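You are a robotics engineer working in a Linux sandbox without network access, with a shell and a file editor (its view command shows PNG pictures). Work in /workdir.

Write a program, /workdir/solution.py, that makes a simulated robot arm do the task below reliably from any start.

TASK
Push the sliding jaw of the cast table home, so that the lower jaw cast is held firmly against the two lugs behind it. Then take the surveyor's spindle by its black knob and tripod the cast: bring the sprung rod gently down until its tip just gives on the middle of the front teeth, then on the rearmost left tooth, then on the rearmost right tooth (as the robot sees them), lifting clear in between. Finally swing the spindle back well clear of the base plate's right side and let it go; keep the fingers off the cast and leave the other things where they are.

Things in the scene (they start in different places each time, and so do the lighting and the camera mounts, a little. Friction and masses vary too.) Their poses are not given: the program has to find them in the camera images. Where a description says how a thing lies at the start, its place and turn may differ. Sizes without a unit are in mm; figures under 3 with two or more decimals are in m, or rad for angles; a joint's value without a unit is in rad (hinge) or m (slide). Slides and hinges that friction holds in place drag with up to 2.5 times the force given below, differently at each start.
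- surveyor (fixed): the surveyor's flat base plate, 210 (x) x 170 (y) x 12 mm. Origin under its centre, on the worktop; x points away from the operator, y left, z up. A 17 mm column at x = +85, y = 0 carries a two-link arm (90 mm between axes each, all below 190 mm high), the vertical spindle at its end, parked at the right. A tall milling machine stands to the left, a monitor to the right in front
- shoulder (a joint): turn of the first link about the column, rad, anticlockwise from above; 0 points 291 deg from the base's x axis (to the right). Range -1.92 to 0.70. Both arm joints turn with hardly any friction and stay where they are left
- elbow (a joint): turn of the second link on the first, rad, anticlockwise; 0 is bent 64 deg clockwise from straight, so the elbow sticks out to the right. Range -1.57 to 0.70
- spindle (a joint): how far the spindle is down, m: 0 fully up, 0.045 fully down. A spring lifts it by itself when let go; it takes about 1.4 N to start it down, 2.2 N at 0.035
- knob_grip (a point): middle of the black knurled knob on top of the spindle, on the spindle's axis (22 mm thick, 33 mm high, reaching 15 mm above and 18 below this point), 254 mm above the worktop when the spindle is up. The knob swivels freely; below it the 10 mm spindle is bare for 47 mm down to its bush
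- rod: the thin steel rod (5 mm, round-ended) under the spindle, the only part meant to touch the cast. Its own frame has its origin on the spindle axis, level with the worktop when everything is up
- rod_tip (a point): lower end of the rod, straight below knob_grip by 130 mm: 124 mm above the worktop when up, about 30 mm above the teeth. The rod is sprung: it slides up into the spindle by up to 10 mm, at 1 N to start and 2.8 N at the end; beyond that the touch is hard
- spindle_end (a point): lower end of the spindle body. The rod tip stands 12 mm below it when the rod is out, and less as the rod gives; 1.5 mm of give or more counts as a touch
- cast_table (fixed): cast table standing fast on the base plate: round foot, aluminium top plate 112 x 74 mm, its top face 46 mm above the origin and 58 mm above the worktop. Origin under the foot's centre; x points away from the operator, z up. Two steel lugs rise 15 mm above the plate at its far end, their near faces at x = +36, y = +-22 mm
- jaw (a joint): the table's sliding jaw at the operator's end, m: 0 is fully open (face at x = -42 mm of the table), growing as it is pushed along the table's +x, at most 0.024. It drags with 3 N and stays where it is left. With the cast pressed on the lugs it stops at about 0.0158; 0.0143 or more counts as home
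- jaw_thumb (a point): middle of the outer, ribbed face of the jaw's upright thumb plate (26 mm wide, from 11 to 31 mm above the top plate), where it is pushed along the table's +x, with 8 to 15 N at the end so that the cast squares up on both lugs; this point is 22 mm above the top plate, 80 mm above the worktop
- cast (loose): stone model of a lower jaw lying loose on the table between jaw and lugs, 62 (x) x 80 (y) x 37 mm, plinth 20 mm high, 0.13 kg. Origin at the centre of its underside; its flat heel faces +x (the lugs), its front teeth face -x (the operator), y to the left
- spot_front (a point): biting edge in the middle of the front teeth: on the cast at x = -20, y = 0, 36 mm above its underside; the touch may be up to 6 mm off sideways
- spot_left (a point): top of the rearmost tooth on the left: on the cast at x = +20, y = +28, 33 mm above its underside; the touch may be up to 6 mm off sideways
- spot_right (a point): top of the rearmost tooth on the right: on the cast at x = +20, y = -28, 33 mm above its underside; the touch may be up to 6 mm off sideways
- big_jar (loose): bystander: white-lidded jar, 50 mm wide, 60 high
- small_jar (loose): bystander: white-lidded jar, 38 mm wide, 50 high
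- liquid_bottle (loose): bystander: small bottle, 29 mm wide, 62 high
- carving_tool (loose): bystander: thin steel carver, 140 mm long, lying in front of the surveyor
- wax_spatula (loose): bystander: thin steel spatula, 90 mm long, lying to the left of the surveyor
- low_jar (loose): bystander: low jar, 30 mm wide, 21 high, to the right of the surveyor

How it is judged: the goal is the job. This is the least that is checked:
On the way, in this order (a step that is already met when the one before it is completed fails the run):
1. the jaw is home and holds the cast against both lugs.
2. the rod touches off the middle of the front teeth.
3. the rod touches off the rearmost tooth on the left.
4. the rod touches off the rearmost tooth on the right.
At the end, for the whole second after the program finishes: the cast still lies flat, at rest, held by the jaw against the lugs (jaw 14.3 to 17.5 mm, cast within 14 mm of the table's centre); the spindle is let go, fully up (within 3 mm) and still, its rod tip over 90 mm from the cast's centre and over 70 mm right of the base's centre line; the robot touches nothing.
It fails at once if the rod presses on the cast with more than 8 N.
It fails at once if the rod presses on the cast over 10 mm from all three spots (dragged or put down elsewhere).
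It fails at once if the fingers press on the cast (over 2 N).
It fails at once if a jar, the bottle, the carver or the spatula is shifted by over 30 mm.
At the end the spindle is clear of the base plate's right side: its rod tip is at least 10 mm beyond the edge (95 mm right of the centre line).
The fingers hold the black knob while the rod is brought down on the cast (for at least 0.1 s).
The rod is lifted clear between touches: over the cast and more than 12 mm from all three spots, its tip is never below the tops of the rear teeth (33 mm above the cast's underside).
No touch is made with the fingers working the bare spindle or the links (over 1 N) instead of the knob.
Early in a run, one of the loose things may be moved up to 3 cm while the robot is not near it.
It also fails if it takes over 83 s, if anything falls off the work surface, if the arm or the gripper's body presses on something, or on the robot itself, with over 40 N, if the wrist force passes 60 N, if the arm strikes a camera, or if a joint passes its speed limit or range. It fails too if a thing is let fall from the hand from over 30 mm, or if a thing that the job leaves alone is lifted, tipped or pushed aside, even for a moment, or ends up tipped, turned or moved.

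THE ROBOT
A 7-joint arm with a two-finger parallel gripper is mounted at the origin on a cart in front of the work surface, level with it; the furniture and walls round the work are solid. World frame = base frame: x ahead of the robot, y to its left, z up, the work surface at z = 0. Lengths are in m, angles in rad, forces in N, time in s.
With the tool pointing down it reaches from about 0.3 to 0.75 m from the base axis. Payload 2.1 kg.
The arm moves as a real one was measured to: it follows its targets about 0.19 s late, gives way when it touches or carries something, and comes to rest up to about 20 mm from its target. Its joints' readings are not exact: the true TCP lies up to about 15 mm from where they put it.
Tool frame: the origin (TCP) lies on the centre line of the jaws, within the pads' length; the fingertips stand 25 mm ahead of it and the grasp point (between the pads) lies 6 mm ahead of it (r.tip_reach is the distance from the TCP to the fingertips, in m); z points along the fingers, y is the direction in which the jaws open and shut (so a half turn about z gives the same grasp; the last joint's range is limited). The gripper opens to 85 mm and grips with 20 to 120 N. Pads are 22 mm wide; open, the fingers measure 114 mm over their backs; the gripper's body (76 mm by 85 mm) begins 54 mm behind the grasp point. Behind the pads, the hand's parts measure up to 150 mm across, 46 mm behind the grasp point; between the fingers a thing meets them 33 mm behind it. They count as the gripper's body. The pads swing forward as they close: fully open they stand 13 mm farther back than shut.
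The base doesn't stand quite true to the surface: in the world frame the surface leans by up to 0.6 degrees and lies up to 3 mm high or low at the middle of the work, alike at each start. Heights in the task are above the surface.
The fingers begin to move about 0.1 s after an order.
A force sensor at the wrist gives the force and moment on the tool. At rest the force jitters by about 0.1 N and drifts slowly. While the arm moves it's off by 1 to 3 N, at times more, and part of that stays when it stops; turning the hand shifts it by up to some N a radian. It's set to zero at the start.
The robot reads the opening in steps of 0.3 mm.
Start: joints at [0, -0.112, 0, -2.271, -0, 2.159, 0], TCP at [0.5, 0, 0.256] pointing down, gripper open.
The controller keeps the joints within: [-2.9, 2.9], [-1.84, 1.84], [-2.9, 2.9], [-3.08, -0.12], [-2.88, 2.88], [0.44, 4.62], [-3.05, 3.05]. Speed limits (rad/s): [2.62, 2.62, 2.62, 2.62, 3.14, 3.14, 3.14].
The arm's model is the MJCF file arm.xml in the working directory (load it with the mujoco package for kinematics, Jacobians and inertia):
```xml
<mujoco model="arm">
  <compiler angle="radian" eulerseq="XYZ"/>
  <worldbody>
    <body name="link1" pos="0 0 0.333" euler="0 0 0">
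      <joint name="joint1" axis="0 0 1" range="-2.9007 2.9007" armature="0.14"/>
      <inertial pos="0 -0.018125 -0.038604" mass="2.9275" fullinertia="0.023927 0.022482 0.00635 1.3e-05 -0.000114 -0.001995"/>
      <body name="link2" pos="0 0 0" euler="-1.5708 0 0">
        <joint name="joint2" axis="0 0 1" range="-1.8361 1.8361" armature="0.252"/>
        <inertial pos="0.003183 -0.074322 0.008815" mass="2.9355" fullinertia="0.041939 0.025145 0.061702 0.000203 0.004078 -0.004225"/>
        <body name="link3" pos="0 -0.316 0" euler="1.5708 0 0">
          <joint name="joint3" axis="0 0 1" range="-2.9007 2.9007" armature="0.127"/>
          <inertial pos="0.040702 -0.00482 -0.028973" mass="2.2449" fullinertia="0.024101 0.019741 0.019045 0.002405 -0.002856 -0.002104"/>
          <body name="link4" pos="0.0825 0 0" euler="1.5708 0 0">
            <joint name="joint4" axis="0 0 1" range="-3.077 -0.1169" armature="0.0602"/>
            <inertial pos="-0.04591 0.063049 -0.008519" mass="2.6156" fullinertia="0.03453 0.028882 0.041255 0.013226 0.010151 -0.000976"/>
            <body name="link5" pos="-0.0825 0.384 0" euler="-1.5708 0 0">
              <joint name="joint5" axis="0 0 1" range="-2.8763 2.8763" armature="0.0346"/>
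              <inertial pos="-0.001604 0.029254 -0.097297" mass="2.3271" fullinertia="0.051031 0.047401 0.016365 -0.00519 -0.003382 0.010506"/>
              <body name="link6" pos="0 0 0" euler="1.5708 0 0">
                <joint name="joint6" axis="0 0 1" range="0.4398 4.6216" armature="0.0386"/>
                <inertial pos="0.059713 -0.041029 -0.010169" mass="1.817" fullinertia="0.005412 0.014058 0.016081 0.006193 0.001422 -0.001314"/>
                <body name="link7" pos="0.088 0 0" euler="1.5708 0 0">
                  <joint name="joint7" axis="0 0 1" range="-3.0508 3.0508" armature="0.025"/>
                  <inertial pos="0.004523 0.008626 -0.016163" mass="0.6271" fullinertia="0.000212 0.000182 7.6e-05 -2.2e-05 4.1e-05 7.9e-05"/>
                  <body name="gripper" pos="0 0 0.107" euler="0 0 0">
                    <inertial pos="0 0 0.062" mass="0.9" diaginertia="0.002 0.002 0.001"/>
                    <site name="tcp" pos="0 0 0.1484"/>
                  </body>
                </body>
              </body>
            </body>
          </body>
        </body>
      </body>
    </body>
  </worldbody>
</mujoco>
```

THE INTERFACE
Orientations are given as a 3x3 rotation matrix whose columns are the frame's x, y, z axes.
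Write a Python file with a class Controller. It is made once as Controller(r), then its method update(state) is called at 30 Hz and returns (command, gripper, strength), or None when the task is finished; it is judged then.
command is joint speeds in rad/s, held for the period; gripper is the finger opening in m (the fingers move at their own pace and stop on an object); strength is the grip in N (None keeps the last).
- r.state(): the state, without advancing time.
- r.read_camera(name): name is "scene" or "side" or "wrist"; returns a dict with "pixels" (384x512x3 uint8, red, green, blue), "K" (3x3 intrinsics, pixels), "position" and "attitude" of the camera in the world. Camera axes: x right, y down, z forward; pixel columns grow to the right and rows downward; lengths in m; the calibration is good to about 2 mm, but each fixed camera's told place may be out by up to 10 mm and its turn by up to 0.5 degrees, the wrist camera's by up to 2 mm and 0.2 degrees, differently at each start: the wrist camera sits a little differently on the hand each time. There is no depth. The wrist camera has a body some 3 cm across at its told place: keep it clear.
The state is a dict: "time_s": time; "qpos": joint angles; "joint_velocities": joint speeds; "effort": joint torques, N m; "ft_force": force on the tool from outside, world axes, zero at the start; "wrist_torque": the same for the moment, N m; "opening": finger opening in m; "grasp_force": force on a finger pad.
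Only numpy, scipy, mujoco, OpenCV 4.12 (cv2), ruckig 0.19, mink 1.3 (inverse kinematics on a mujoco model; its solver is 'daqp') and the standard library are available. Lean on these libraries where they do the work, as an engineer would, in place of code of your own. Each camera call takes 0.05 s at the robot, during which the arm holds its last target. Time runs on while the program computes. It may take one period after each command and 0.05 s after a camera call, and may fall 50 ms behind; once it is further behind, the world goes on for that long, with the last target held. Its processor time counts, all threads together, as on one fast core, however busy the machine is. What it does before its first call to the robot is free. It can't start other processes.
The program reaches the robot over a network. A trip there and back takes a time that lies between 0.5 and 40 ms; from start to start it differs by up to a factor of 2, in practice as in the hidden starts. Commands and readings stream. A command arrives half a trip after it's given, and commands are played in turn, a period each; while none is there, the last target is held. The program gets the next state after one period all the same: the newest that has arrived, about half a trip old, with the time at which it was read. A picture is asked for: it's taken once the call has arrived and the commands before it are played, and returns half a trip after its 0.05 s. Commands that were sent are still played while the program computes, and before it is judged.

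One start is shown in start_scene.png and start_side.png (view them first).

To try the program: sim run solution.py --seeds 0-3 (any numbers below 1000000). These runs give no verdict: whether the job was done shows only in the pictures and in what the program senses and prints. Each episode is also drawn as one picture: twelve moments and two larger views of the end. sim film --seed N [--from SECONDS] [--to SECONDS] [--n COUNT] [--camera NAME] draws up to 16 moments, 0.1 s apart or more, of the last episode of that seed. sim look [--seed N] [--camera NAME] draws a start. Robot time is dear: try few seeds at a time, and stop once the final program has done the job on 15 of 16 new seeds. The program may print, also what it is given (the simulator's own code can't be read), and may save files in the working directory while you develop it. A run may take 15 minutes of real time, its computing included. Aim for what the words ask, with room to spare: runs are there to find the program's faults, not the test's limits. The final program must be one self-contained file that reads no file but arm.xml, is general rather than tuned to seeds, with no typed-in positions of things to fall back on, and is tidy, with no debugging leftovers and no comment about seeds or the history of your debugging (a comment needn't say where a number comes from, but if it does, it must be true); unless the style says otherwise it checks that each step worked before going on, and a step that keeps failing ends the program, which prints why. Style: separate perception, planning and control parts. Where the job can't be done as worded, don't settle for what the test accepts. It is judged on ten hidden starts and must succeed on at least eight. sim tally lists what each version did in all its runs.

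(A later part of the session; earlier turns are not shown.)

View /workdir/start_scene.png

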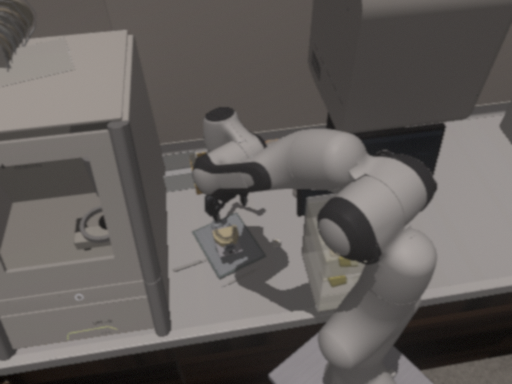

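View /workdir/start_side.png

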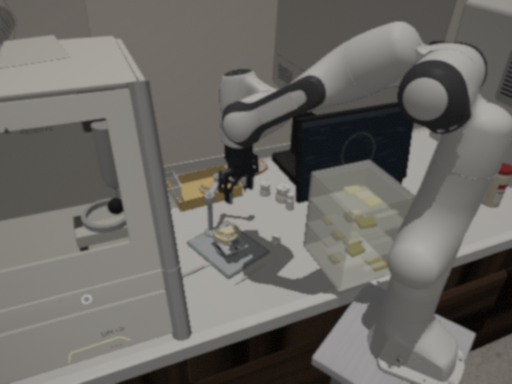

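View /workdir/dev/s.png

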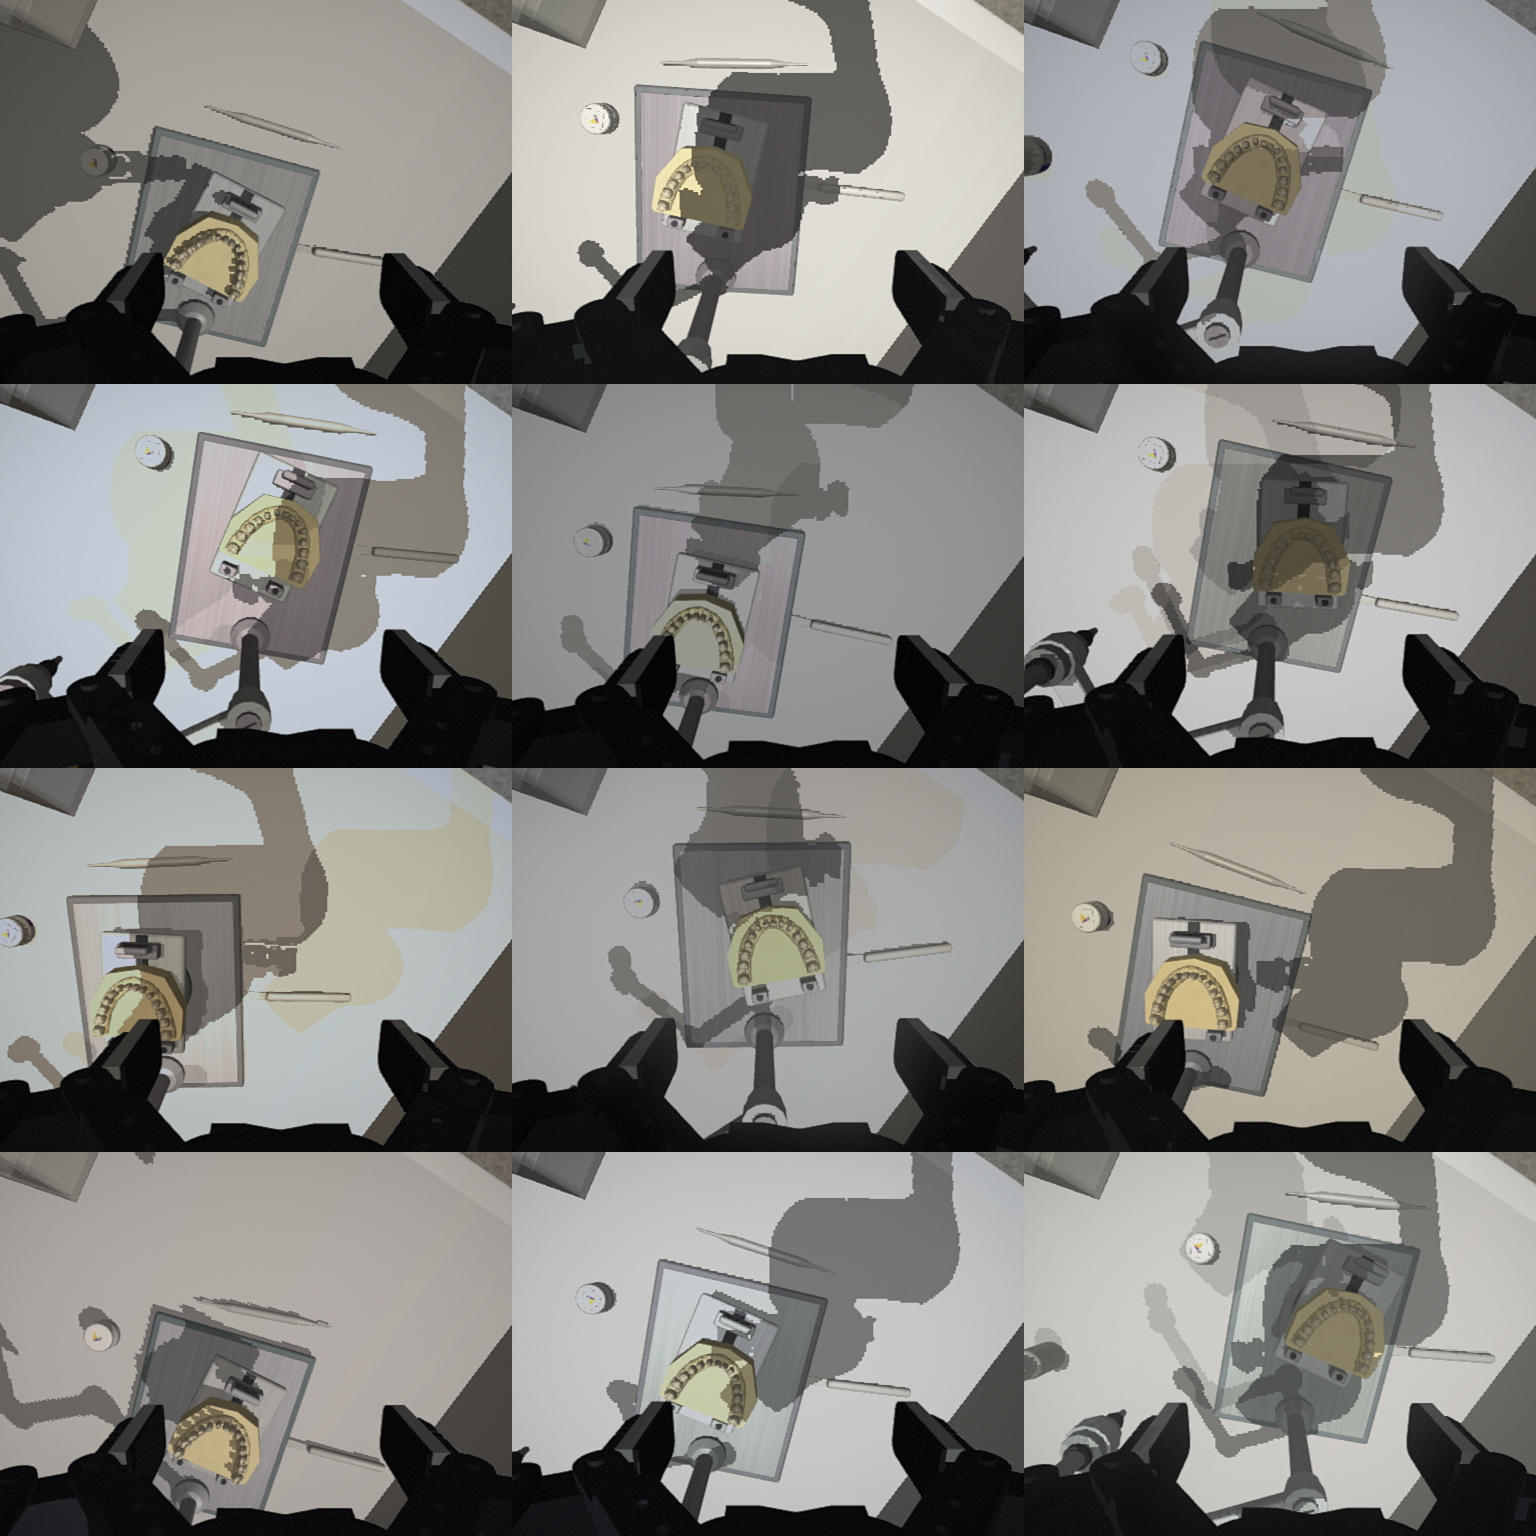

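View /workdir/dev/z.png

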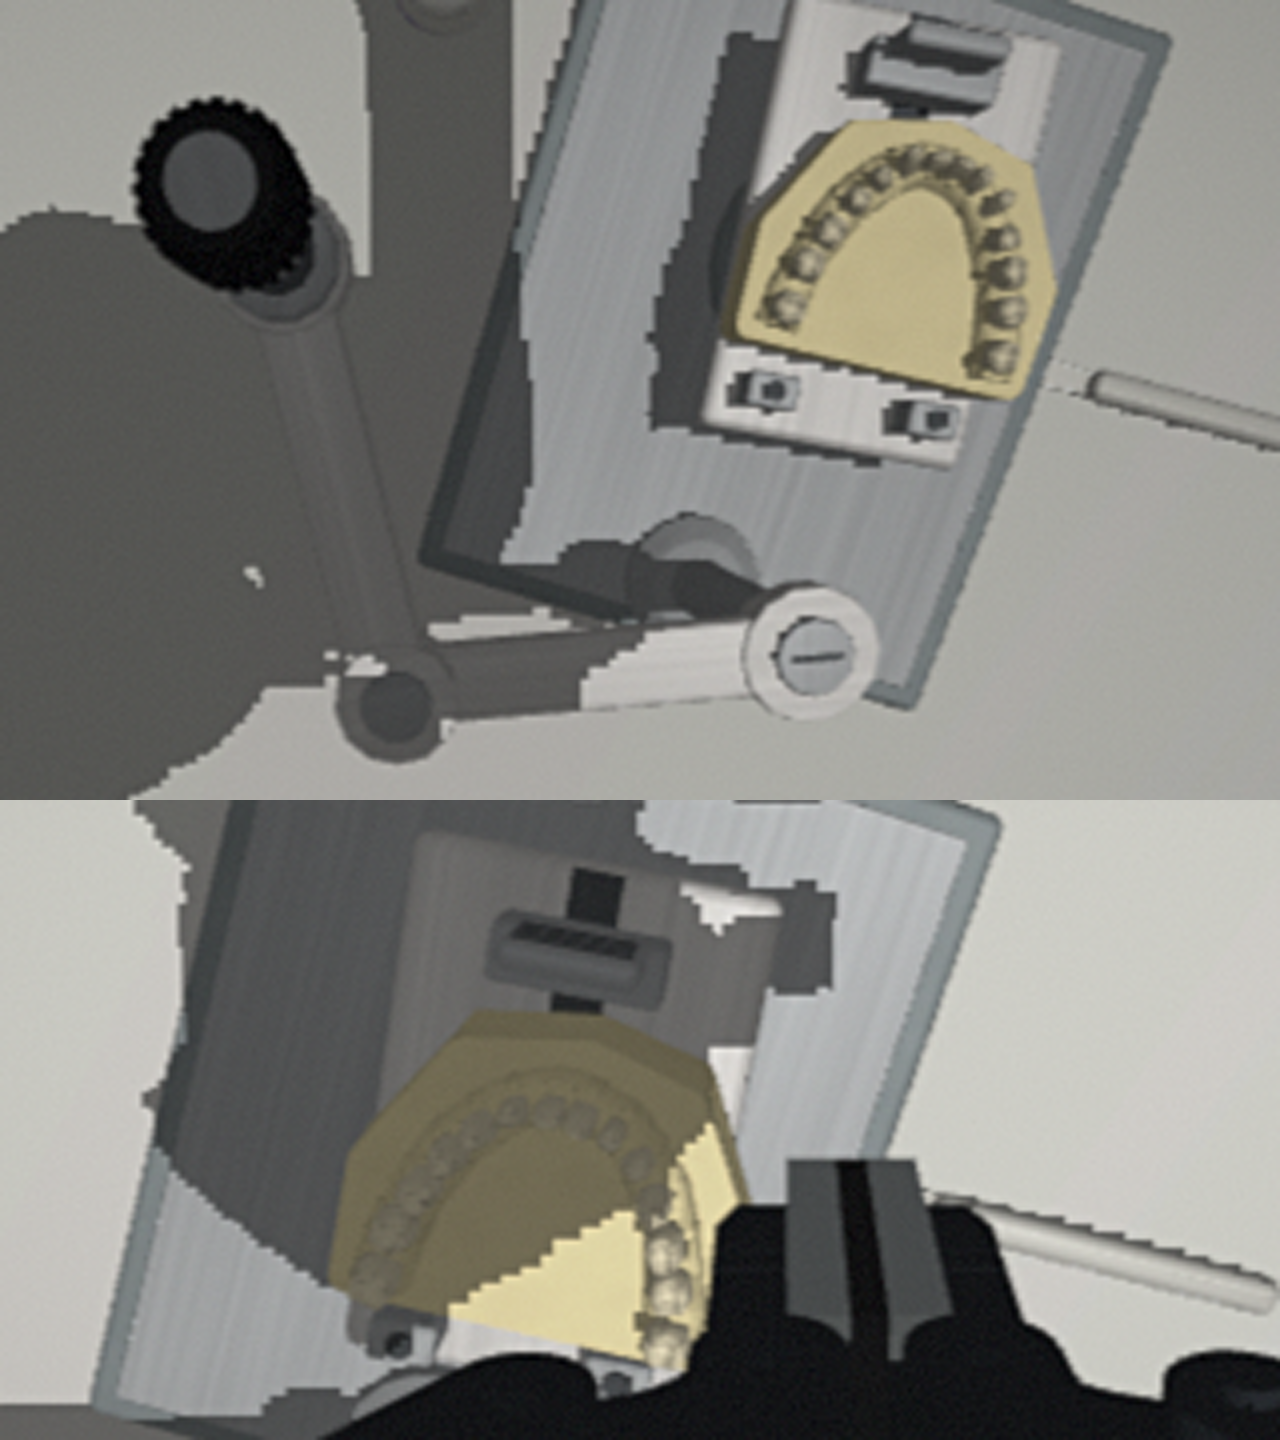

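```bash
cd /workdir; cat > dev/util.py <<'E'
import numpy as np,cv2,pickle,mujoco
np.set_printoptions(precision=4,suppress=True,linewidth=170)
m=mujoco.MjModel.from_xml_path('/workdir/arm.xml'); d=mujoco.MjData(m)
def fk(q):
    d.qpos[:]=q; mujoco.mj_kinematics(m,d); return d.site_xpos[0].copy(), d.site_xmat[0].reshape(3,3).copy()
def ray(c,uv):
    r=c['attitude']@np.linalg.solve(c['K'],[uv[0],uv[1],1]); return r/np.linalg.norm(r)
def tri(obs):
    A=0;b=0
    for c,uv in obs:
        r=ray(c,uv);P=np.eye(3)-np.outer(r,r);A=A+P;b=b+P@c['position']
    return np.linalg.solve(A,b)
def proj(c,P):
    x=(np.asarray(P)-c['position'])@c['attitude']@c['K'].T; return x[...,:2]/x[...,2:]
def ortho(c,o,yaw,z,half=.07,res=.0002):
    g=np.arange(-half,half,res); Y,X=np.meshgrid(-g,-g); cs,sn=np.cos(yaw),np.sin(yaw)
    P=np.stack([o[0]+cs*X-sn*Y,o[1]+sn*X+cs*Y,X*0+z],-1); uv=proj(c,P).astype('f4')
    return cv2.remap(np.ascontiguousarray(c['pixels'][:,:,::-1]),uv[...,0],uv[...,1],cv2.INTER_CUBIC)
def plot(t,panels,fn,W=1500,H=230):
    out=[]
    for name,Y in panels:
        Y=np.asarray(Y).reshape(len(t),-1); im=np.full((H,W,3),255,'u1'); lo,hi=Y.min(),Y.max()+1e-9
        X=(t-t[0])/(t[-1]-t[0])*(W-70)+65
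        for v in np.linspace(lo,hi,6):
            y=int(H-15-(v-lo)/(hi-lo)*(H-30)); cv2.line(im,(60,y),(W,y),(225,)*3); cv2.putText(im,'%.4g'%v,(0,y+4),0,.4,(0,0,0))
        for s in np.arange(np.ceil(t[0]),t[-1],max(1,int((t[-1]-t[0])/25))):
            x=int((s-t[0])/(t[-1]-t[0])*(W-70)+65); cv2.line(im,(x,0),(x,H),(225,)*3); cv2.putText(im,'%d'%s,(x,H-2),0,.4,(0,0,0))
        for k in range(Y.shape[1]):
            cv2.polylines(im,[np.c_[X,H-15-(Y[:,k]-lo)/(hi-lo)*(H-30)].astype('i4')],False,[(0,0,220),(0,150,0),(220,0,0),(0,150,200),(200,0,200),(200,200,0),(0,0,0)][k%7],1,cv2.LINE_AA)
        cv2.putText(im,name,(80,14),0,.5,(0,0,0)); out.append(im)
    cv2.imwrite(fn,np.vstack(out))
E
cd dev; python - <<'E'
from util import *
log,pics=pickle.load(open('data/p1_0.pkl','rb'))
w=[c for n,c,st in pics if n=='wrist']; sc=pics[1][1]; sd=pics[2][1]
print('knob',tri([(w[2],(1116-1024,122)),(w[3],(202.5,45)),(w[4],(683-512,610-384))]))
print('col',tri([(w[1],(705-512,290)),(w[2],(1303-1024,208)),(w[3],(353.5,164)),(w[4],(830-512,656-384))]))
print('lugR',tri([(w[0],(201,245)),(w[2],(1312-1024,137)),(w[3],(343.5,97)),(w[4],(824-512,577-384))]))
print('lugL',tri([(w[0],(251,254)),(w[2],(1345-1024,142)),(w[3],(384,104.5)),(w[4],(858-512,582-384))]))
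print('monitor corner',tri([(w[4],(685-512,452-384)),(sc,(327,125)),(sd,(294,118))]))
print('monitor corner2',tri([(sc,(441,118)),(sd,(412,104))]))
t=np.array([s['time_s'] for s,q in log]); 
plot(t,[('F',[s['ft_force'] for s,q in log]),('err mm',[1e3*(fk(s['qpos'])[0]-fk(q)[0]) for s,q in log]),('qerr',[s['qpos']-q for s,q in log]),('qd',[s['joint_velocities'] for s,q in log]),('M',[s['wrist_torque'] for s,q in log])],'s.png')
for i in (30,70,100,150,200,300,500): print(log[i][0]['qpos']-log[i][1])
E
```

View /workdir/dev/s.png

```text
knob [ 0.5285 -0.1747  0.273 ]
col [ 0.6125 -0.0654  0.168 ]
lugR [ 0.5591 -0.0544  0.0697]
lugL [ 0.5668 -0.0127  0.0685]
monitor corner [ 0.4222 -0.1951  0.4077]
monitor corner2 [ 0.2618 -0.6434  0.314 ]
[ 0.      0.0252 -0.     -0.0503  0.      0.0838  0.    ]
[ 0.      0.0035  0.     -0.0127  0.      0.0304  0.    ]
[ 0.0165 -0.0866  0.0122 -0.1132 -0.001   0.0517  0.0405]
[ 0.0098 -0.0304  0.0055 -0.0484 -0.0069  0.0372  0.0281]
[ 0.0035 -0.0162  0.0032 -0.0307 -0.0185  0.0327  0.0205]
[-0.0333  0.0582 -0.0354  0.0834  0.0072 -0.0464 -0.084 ]
[-0.0051 -0.0111 -0.0033 -0.011  -0.0053 -0.0102 -0.0241]
```

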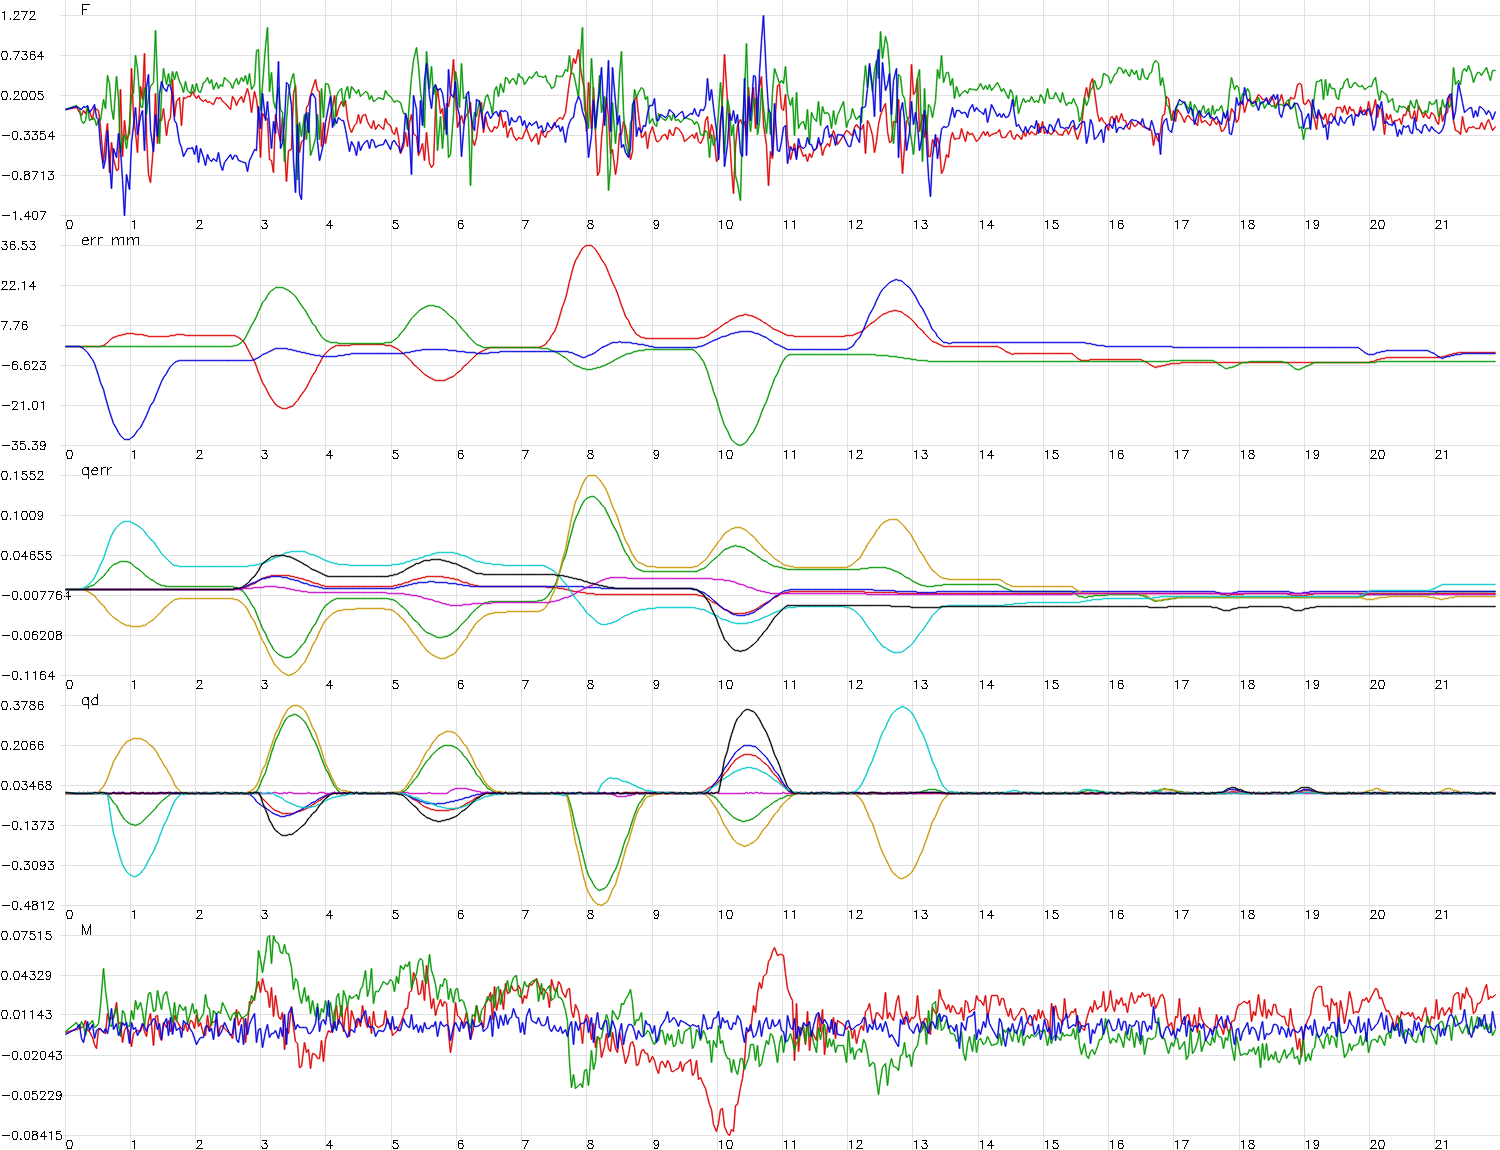

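```bash
cd /workdir/dev; python - <<'E'
from util import *
log,pics=pickle.load(open('data/p1_0.pkl','rb'))
w=[c for n,c,st in pics if n=='wrist']; sc=pics[1][1]; sd=pics[2][1]
f=lambda c:cv2.resize(((c['pixels'][:,:,::-1]/255.)**.5*255).astype('u1'),None,fx=1.5,fy=1.5,interpolation=cv2.INTER_CUBIC)
cv2.imwrite('s.png',np.vstack([np.hstack([f(sc),f(sd)]),np.hstack([f(w[1]),f(w[4])])]))
# servo fit
Kq=np.diag([40,30,50,25,35,25,10.]);Kx=np.diag([750,750,750,15,15,15.]);Dq=np.diag([4,6,5,5,3,2,1.]);Dx=np.diag([37,37,37,2,2,2.])
t=np.array([s['time_s'] for s,q in log]);T=[];G=[]
for i,(s,qc) in enumerate(log):
    qc=log[max(i-1,0)][1]
    d.qpos[:]=s['qpos'];d.qvel[:]=0;mujoco.mj_forward(m,d);J=np.zeros((6,7));mujoco.mj_jacSite(m,d,J[:3],J[3:],0)
    J[:3]+=np.cross(J[3:].T,-.1484*d.site_xmat[0].reshape(3,3)[:,2]).T
    T.append((Kq+J.T@Kx@J)@(qc-s['qpos'])-(Dq+J.T@Dx@J)@s['joint_velocities']);G.append(s['effort']-d.qfrc_bias)
T=np.array(T);G=np.array(G);V=np.array([s['joint_velocities'] for s,q in log])
plot(t,[('j%d'%(k+1),np.c_[T[:,k],G[:,k],V[:,k]*3]) for k in range(7)],'z.png',H=180)
print(np.unique(np.round(np.diff(t),4),return_counts=True))
E
```

View /workdir/dev/s.png

View /workdir/dev/z.png

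```text
(array([0.0333, 0.0334, 0.0833, 0.0834, 0.0917, 0.1833]), array([424, 213,   4,   1,   1,   1]))
```

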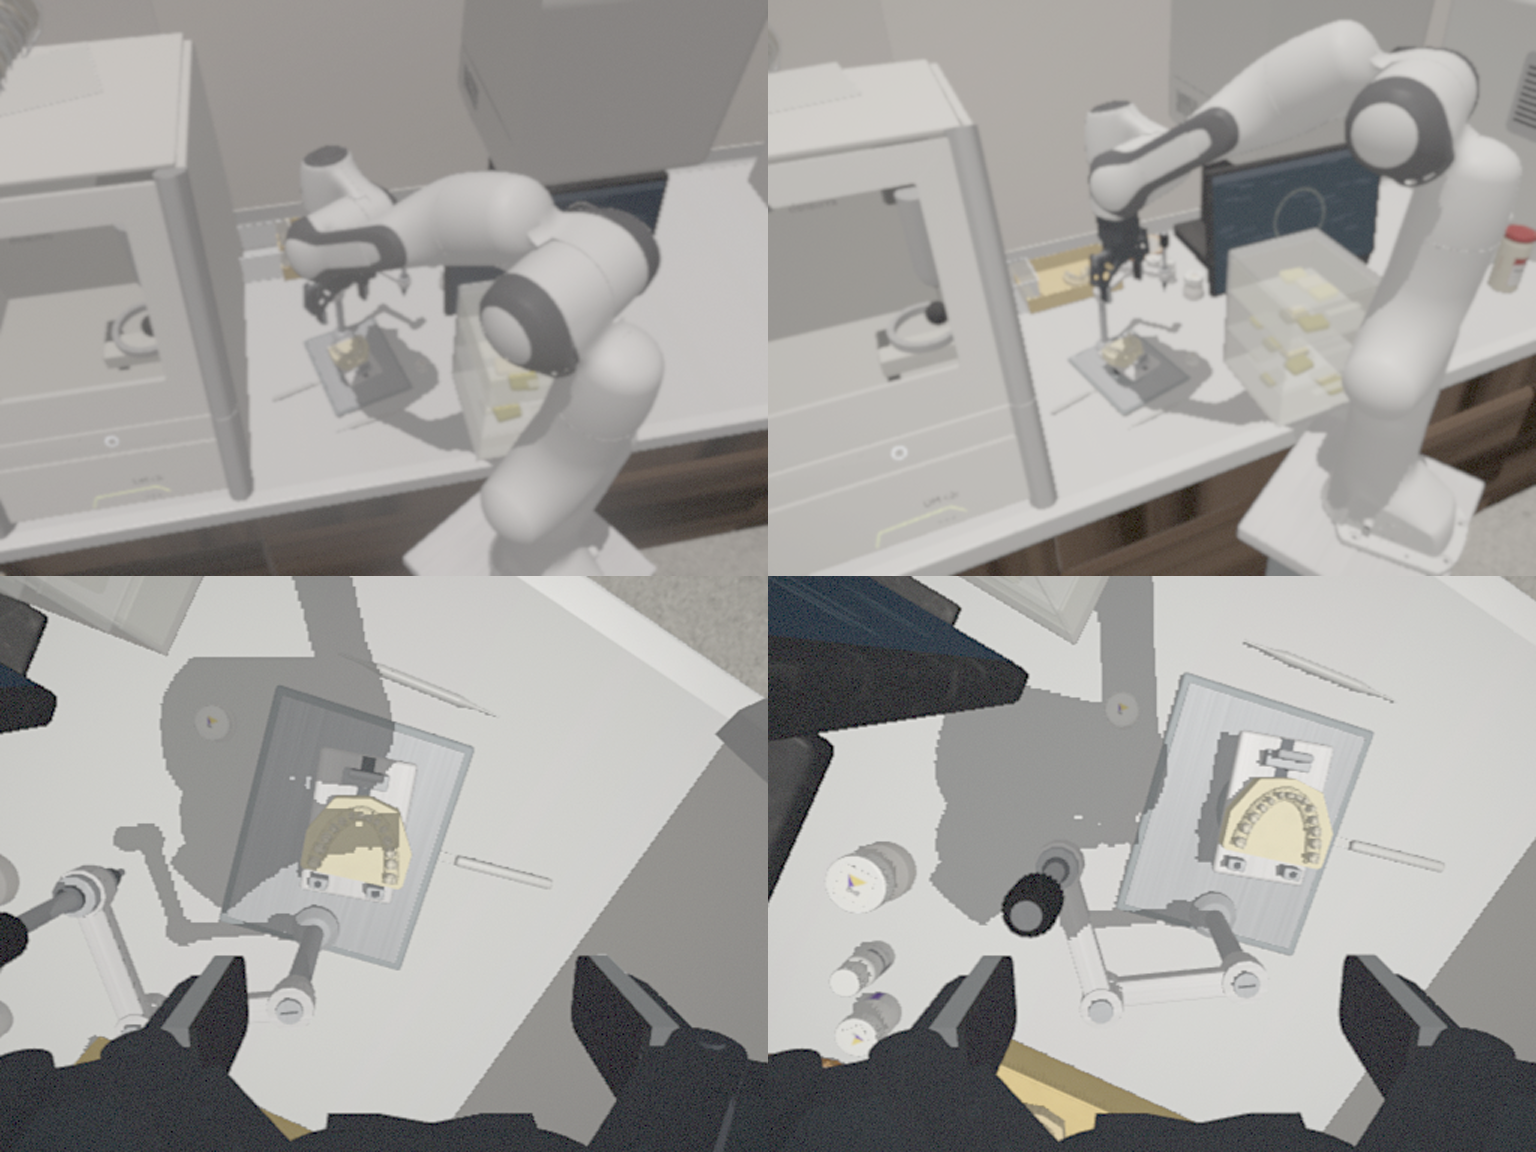

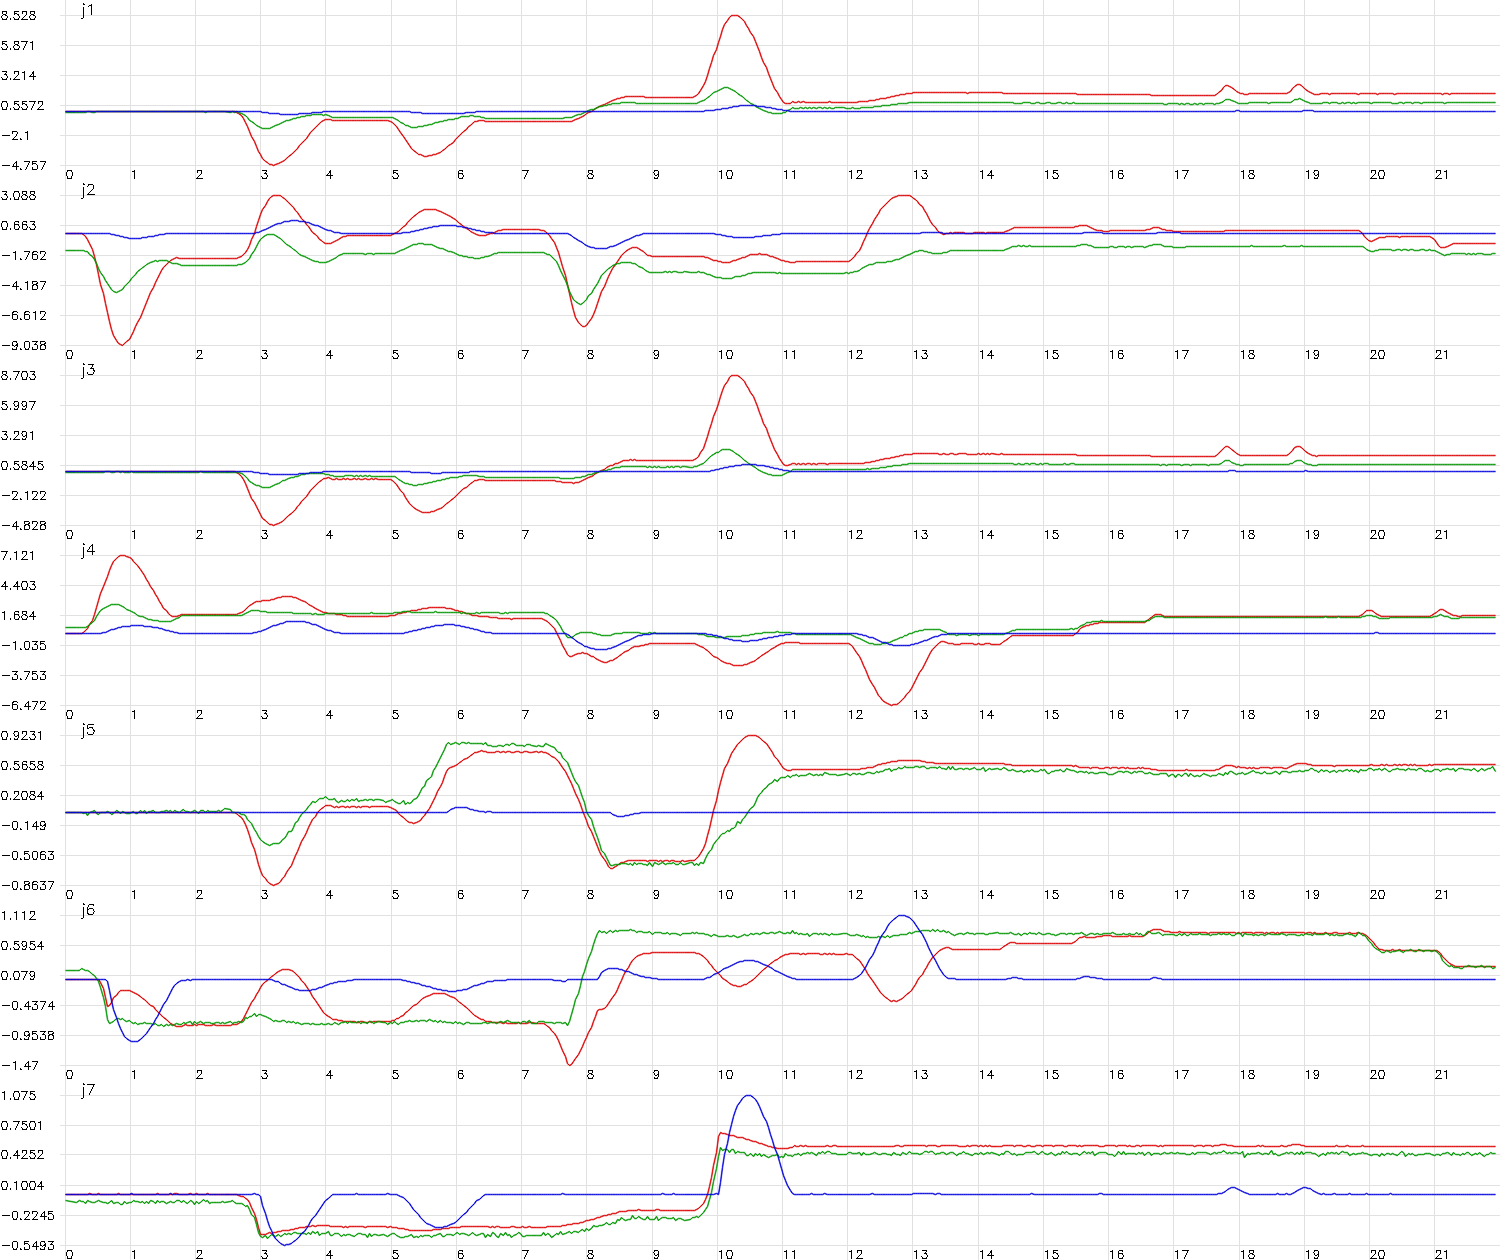

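```bash
cd /workdir/dev; cat > fitservo.py <<'E'
from util import *
import sys
log,pics=pickle.load(open(sys.argv[1],'rb'))[:2]
t=np.array([s['time_s'] for s,q in log]);QC=np.array([q for s,q in log])
for off in (-.1484,0):
 for lag in (-1,0,.5,1,1.5,2):
  A=[];b=[]
  for i,(s,qc) in enumerate(log):
    qc=np.array([np.interp(i-lag,np.arange(len(t)),QC[:,k]) for k in range(7)])
    d.qpos[:]=s['qpos'];d.qvel[:]=0;mujoco.mj_forward(m,d);J=np.zeros((6,7));mujoco.mj_jacSite(m,d,J[:3],J[3:],0)
    J[:3]+=np.cross(J[3:].T,off*d.site_xmat[0].reshape(3,3)[:,2]).T
    e=qc-s['qpos'];v=s['joint_velocities'];P=J[:3].T@J[:3];R=J[3:].T@J[3:]
    A.append(np.c_[np.diag(e),P@e,R@e,-np.diag(v),-P@v,-R@v,np.eye(7),d.qfrc_bias]);b.append(s['effort']-d.qfrc_bias)
  A=np.vstack(A);b=np.hstack(b);x=np.linalg.lstsq(A,b,rcond=None)[0];print(off,lag,np.std(A@x-b).round(3),x.round(2))
E
python fitservo.py data/p1_0.pkl; python - <<'E'
from util import *
log,pics=pickle.load(open('data/p1_0.pkl','rb'))
w=[c for n,c,st in pics if n=='wrist']; sc=pics[1][1]; sd=pics[2][1]
P=tri([(w[4],(260/1.5,100/1.5)),(w[1],(53/1.5,116/1.5)),(sd,(443/1.5,294/1.5))]);print(P,proj(sd,P)*1.5,proj(sc,P)*1.5)
for z in (.25,.28,.3,.32,.35): print(z,proj(sd,[P[0],P[1],z])*1.5, proj(w[4],[P[0],P[1],z]))
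r=ray(sd,(436/1.5,168/1.5)); 
for z in (.25,.28,.3,.32,.35): print(sd['position']+r*(z-sd['position'][2])/r[2])
print('TR',tri([(sc,(668/1.5,175/1.5)),(sd,(618/1.5,143/1.5))]))
print('cab corner',tri([(sc,(495/1.5,168/1.5)),(sd,(405/1.5,125/1.5))]))
print('mill',tri([(sc,(172/1.5,172/1.5)),(sd,(195/1.5,128/1.5))]),tri([(sc,(184/1.5,35/1.5)),(sd,(160/1.5,62/1.5))]),tri([(sc,(241/1.5,497/1.5)),(sd,(276/1.5,504/1.5))]))
print(sc['position'],sd['position'])
E
```

```text
-0.1484 -1 0.197 [ 48.21  35.75  38.94  17.32  51.57  30.48  21.4  194.17  -2.67  10.82   8.51   8.78   4.59  13.93   5.32   3.85  28.49  -1.28  -0.06  -1.05  -0.02   0.27   0.06   0.16
  -0.06   0.02]
-0.1484 0 0.146 [ 45.46  36.54  40.54  20.09  48.43  30.25  19.62 254.89   0.98   8.86   8.51   7.82   5.12  11.43   4.44   3.05  33.23  -0.19  -0.08  -0.75  -0.05   0.02   0.04   0.13
  -0.07   0.03]
-0.1484 0.5 0.119 [ 43.6   36.57  41.32  21.43  46.5   29.82  18.38 287.38   3.08   7.76   8.4    7.23   5.29   9.84   3.91   2.61  34.55   0.33  -0.09  -0.58  -0.06  -0.13   0.03   0.11
  -0.07   0.04]
-0.1484 1 0.091 [ 41.62  36.28  42.57  22.8   44.2   29.17  16.85 322.76   5.49   6.66   8.23   6.63   5.42   7.95   3.35   2.15  35.37   0.8   -0.09  -0.39  -0.07  -0.29   0.01   0.08
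  -0.08   0.04]
-0.1484 1.5 0.067 [ 40.04  36.03  43.95  23.96  42.07  28.5   15.39 353.36   7.68   5.68   8.03   6.01   5.42   6.08   2.78   1.73  34.34   1.16  -0.1   -0.21  -0.08  -0.44  -0.     0.06
  -0.08   0.05]
-0.1484 2 0.051 [ 39.04  35.68  46.17  25.05  39.81  27.72  13.86 382.33   9.91   4.84   7.81   5.45   5.37   4.06   2.22   1.34  32.18   1.4   -0.1   -0.02  -0.09  -0.6   -0.01   0.04
  -0.08   0.05]
0 -1 0.21 [ 74.11  45.76  76.31  16.74  53.96  31.62  23.44 126.8   -5.83  16.65  10.2   15.92   4.64  15.11   5.49   4.25  14.39  -1.15  -0.13  -0.92  -0.04   0.16   0.04   0.15
  -0.06   0.03]
0 0 0.174 [ 80.98  50.07  92.28  19.98  51.57  31.59  22.73 152.6   -3.56  16.2   10.58  16.56   5.33  12.55   4.59   3.58  14.39  -0.29  -0.16  -0.59  -0.06  -0.11   0.01   0.12
  -0.07   0.04]
0 0.5 0.158 [ 84.21  51.99 100.32  21.63  50.17  31.32  22.15 164.85  -2.29  15.72  10.58  16.45   5.59  11.01   4.06   3.2   13.66   0.1   -0.17  -0.42  -0.07  -0.26  -0.     0.1
  -0.07   0.05]
0 1 0.147 [ 87.69  53.79 108.91  23.34  48.57  30.91  21.42 176.72  -0.89  15.18  10.51  16.18   5.81   9.23   3.5    2.8   12.51   0.41  -0.18  -0.23  -0.08  -0.42  -0.01   0.08
  -0.07   0.05]
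0 1.5 0.14 [ 90.71  55.31 116.03  24.83  47.17  30.48  20.71 186.06   0.34  14.42  10.27  15.41   5.9    7.51   2.94   2.41  10.62   0.66  -0.19  -0.05  -0.08  -0.57  -0.02   0.06
  -0.07   0.06]
0 2 0.14 [ 93.91  56.66 122.85  26.26  45.75  30.01  19.99 193.51   1.55  13.62   9.93  14.4    5.92   5.69   2.38   2.03   8.23   0.8   -0.2    0.14  -0.09  -0.72  -0.03   0.04
  -0.08   0.06]
[ 0.4235 -0.201   0.1226] [444.3296 292.4636] [443.865  311.6206]
0.25 [446.5506 239.516 ] [124.1419  43.2764]
0.28 [447.1102 226.1758] [104.0264  33.0907]
0.3 [447.4917 217.0826] [86.6328 24.2833]
0.32 [447.88   207.8247] [64.5488 13.1009]
0.35 [448.476  193.6189] [ 17.4265 -10.7598]
[ 0.6208 -0.4753  0.25  ]
[ 0.586  -0.4185  0.28  ]
[ 0.5627 -0.3806  0.3   ]
[ 0.5395 -0.3427  0.32  ]
[ 0.5047 -0.2859  0.35  ]
TR [ 0.2506 -0.6199  0.3485]
cab corner [ 0.5126 -0.3103  0.4131]
mill [0.6435 0.1761 0.553 ] [ 1.031  -0.0584  0.5376] [ 0.4292  0.3142 -0.016 ]
[-0.2222  0.4594  1.2138] [-0.135   0.757   0.9006]
```

```bash
cd /workdir/dev; sed -i 's/for off in (-.1484,0)/for off in (-.1484,)/; s/(-1,0,.5,1,1.5,2)/(2,2.5,3,3.5)/' fitservo.py; python fitservo.py data/p1_0.pkl; python - <<'E'
from util import *
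log,pics=pickle.load(open('data/p1_0.pkl','rb'))
w=[c for n,c,st in pics if n=='wrist']; sc=pics[1][1]; sd=pics[2][1]
P=tri([(w[4],(260/1.5,100/1.5)),(w[1],(53/1.5,116/1.5))]);print(P,proj(sd,P)*1.5,proj(sc,P)*1.5)
P=tri([(sc,(446/1.5,313/1.5)),(sd,(443/1.5,294/1.5))]);print(P)
im=cv2.resize(np.hstack([sc['pixels'][60:260,230:460],sd['pixels'][60:260,210:440]])[:,:,::-1],None,fx=3.4,fy=3.4,interpolation=cv2.INTER_CUBIC)
cv2.imwrite('s.png',im)
E
```

```text
-0.1484 2 0.051 [ 39.04  35.68  46.17  25.05  39.81  27.72  13.86 382.33   9.91   4.84   7.81   5.45   5.37   4.06   2.22   1.34  32.18   1.4   -0.1   -0.02  -0.09  -0.6   -0.01   0.04
  -0.08   0.05]
-0.1484 2.5 0.053 [ 38.87  35.6   48.34  25.82  38.06  27.09  12.66 402.55  11.6    4.18   7.55   4.84   5.17   2.3    1.69   1.01  28.07   1.54  -0.11   0.15  -0.1   -0.74  -0.02   0.02
  -0.08   0.06]
-0.1484 3 0.072 [ 39.75  35.57  51.35  26.46  36.45  26.49  11.6  417.47  13.08   3.69   7.27   4.27   4.91   0.57   1.18   0.72  22.85   1.55  -0.11   0.32  -0.1   -0.87  -0.03   0.
  -0.08   0.06]
-0.1484 3.5 0.094 [ 41.1   35.73  53.84  26.77  35.4   26.09  10.94 424.52  13.99   3.23   6.91   3.59   4.52  -0.8    0.7    0.49  16.51   1.54  -0.11   0.45  -0.1   -0.98  -0.04  -0.01
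  -0.08   0.07]
[ 0.4246 -0.194   0.1466] [442.4565 284.3486] [441.32   305.3788]
[ 0.4288 -0.2098  0.1096]
```

```bash
cd /workdir/dev; python - <<'E'
from util import *
log,pics=pickle.load(open('data/p1_0.pkl','rb'))
w=[c for n,c,st in pics if n=='wrist']
a=np.array([0.5591,-0.0544]);b=np.array([0.5668,-0.0127]);yaw=np.arctan2(*(b-a)[::-1])-np.pi/2;o=(a+b)/2-.041*np.array([np.cos(yaw),np.sin(yaw)]);print(yaw,o)
ims=[]
for i in (0,3,4,7):
    im=ortho(w[i],o,yaw,.073,.075);im=((im/255.)**.7*255).astype('u1')
    for k in range(-70,71,10):
        p=375-k*5
        for q in range(25,750,50): cv2.circle(im,(p,q),1,(0,0,255),-1)
        cv2.putText(im,str(k),(p-8,10),0,.35,(255,0,0));cv2.putText(im,str(k),(0,p+3),0,.35,(255,0,0))
    ims.append(im)
cv2.imwrite('s.png',np.vstack([np.hstack(ims[:2]),np.hstack(ims[2:])]))
E
```

View /workdir/dev/s.png

```text
-0.18259553046507948 [ 0.5226 -0.0261]
```

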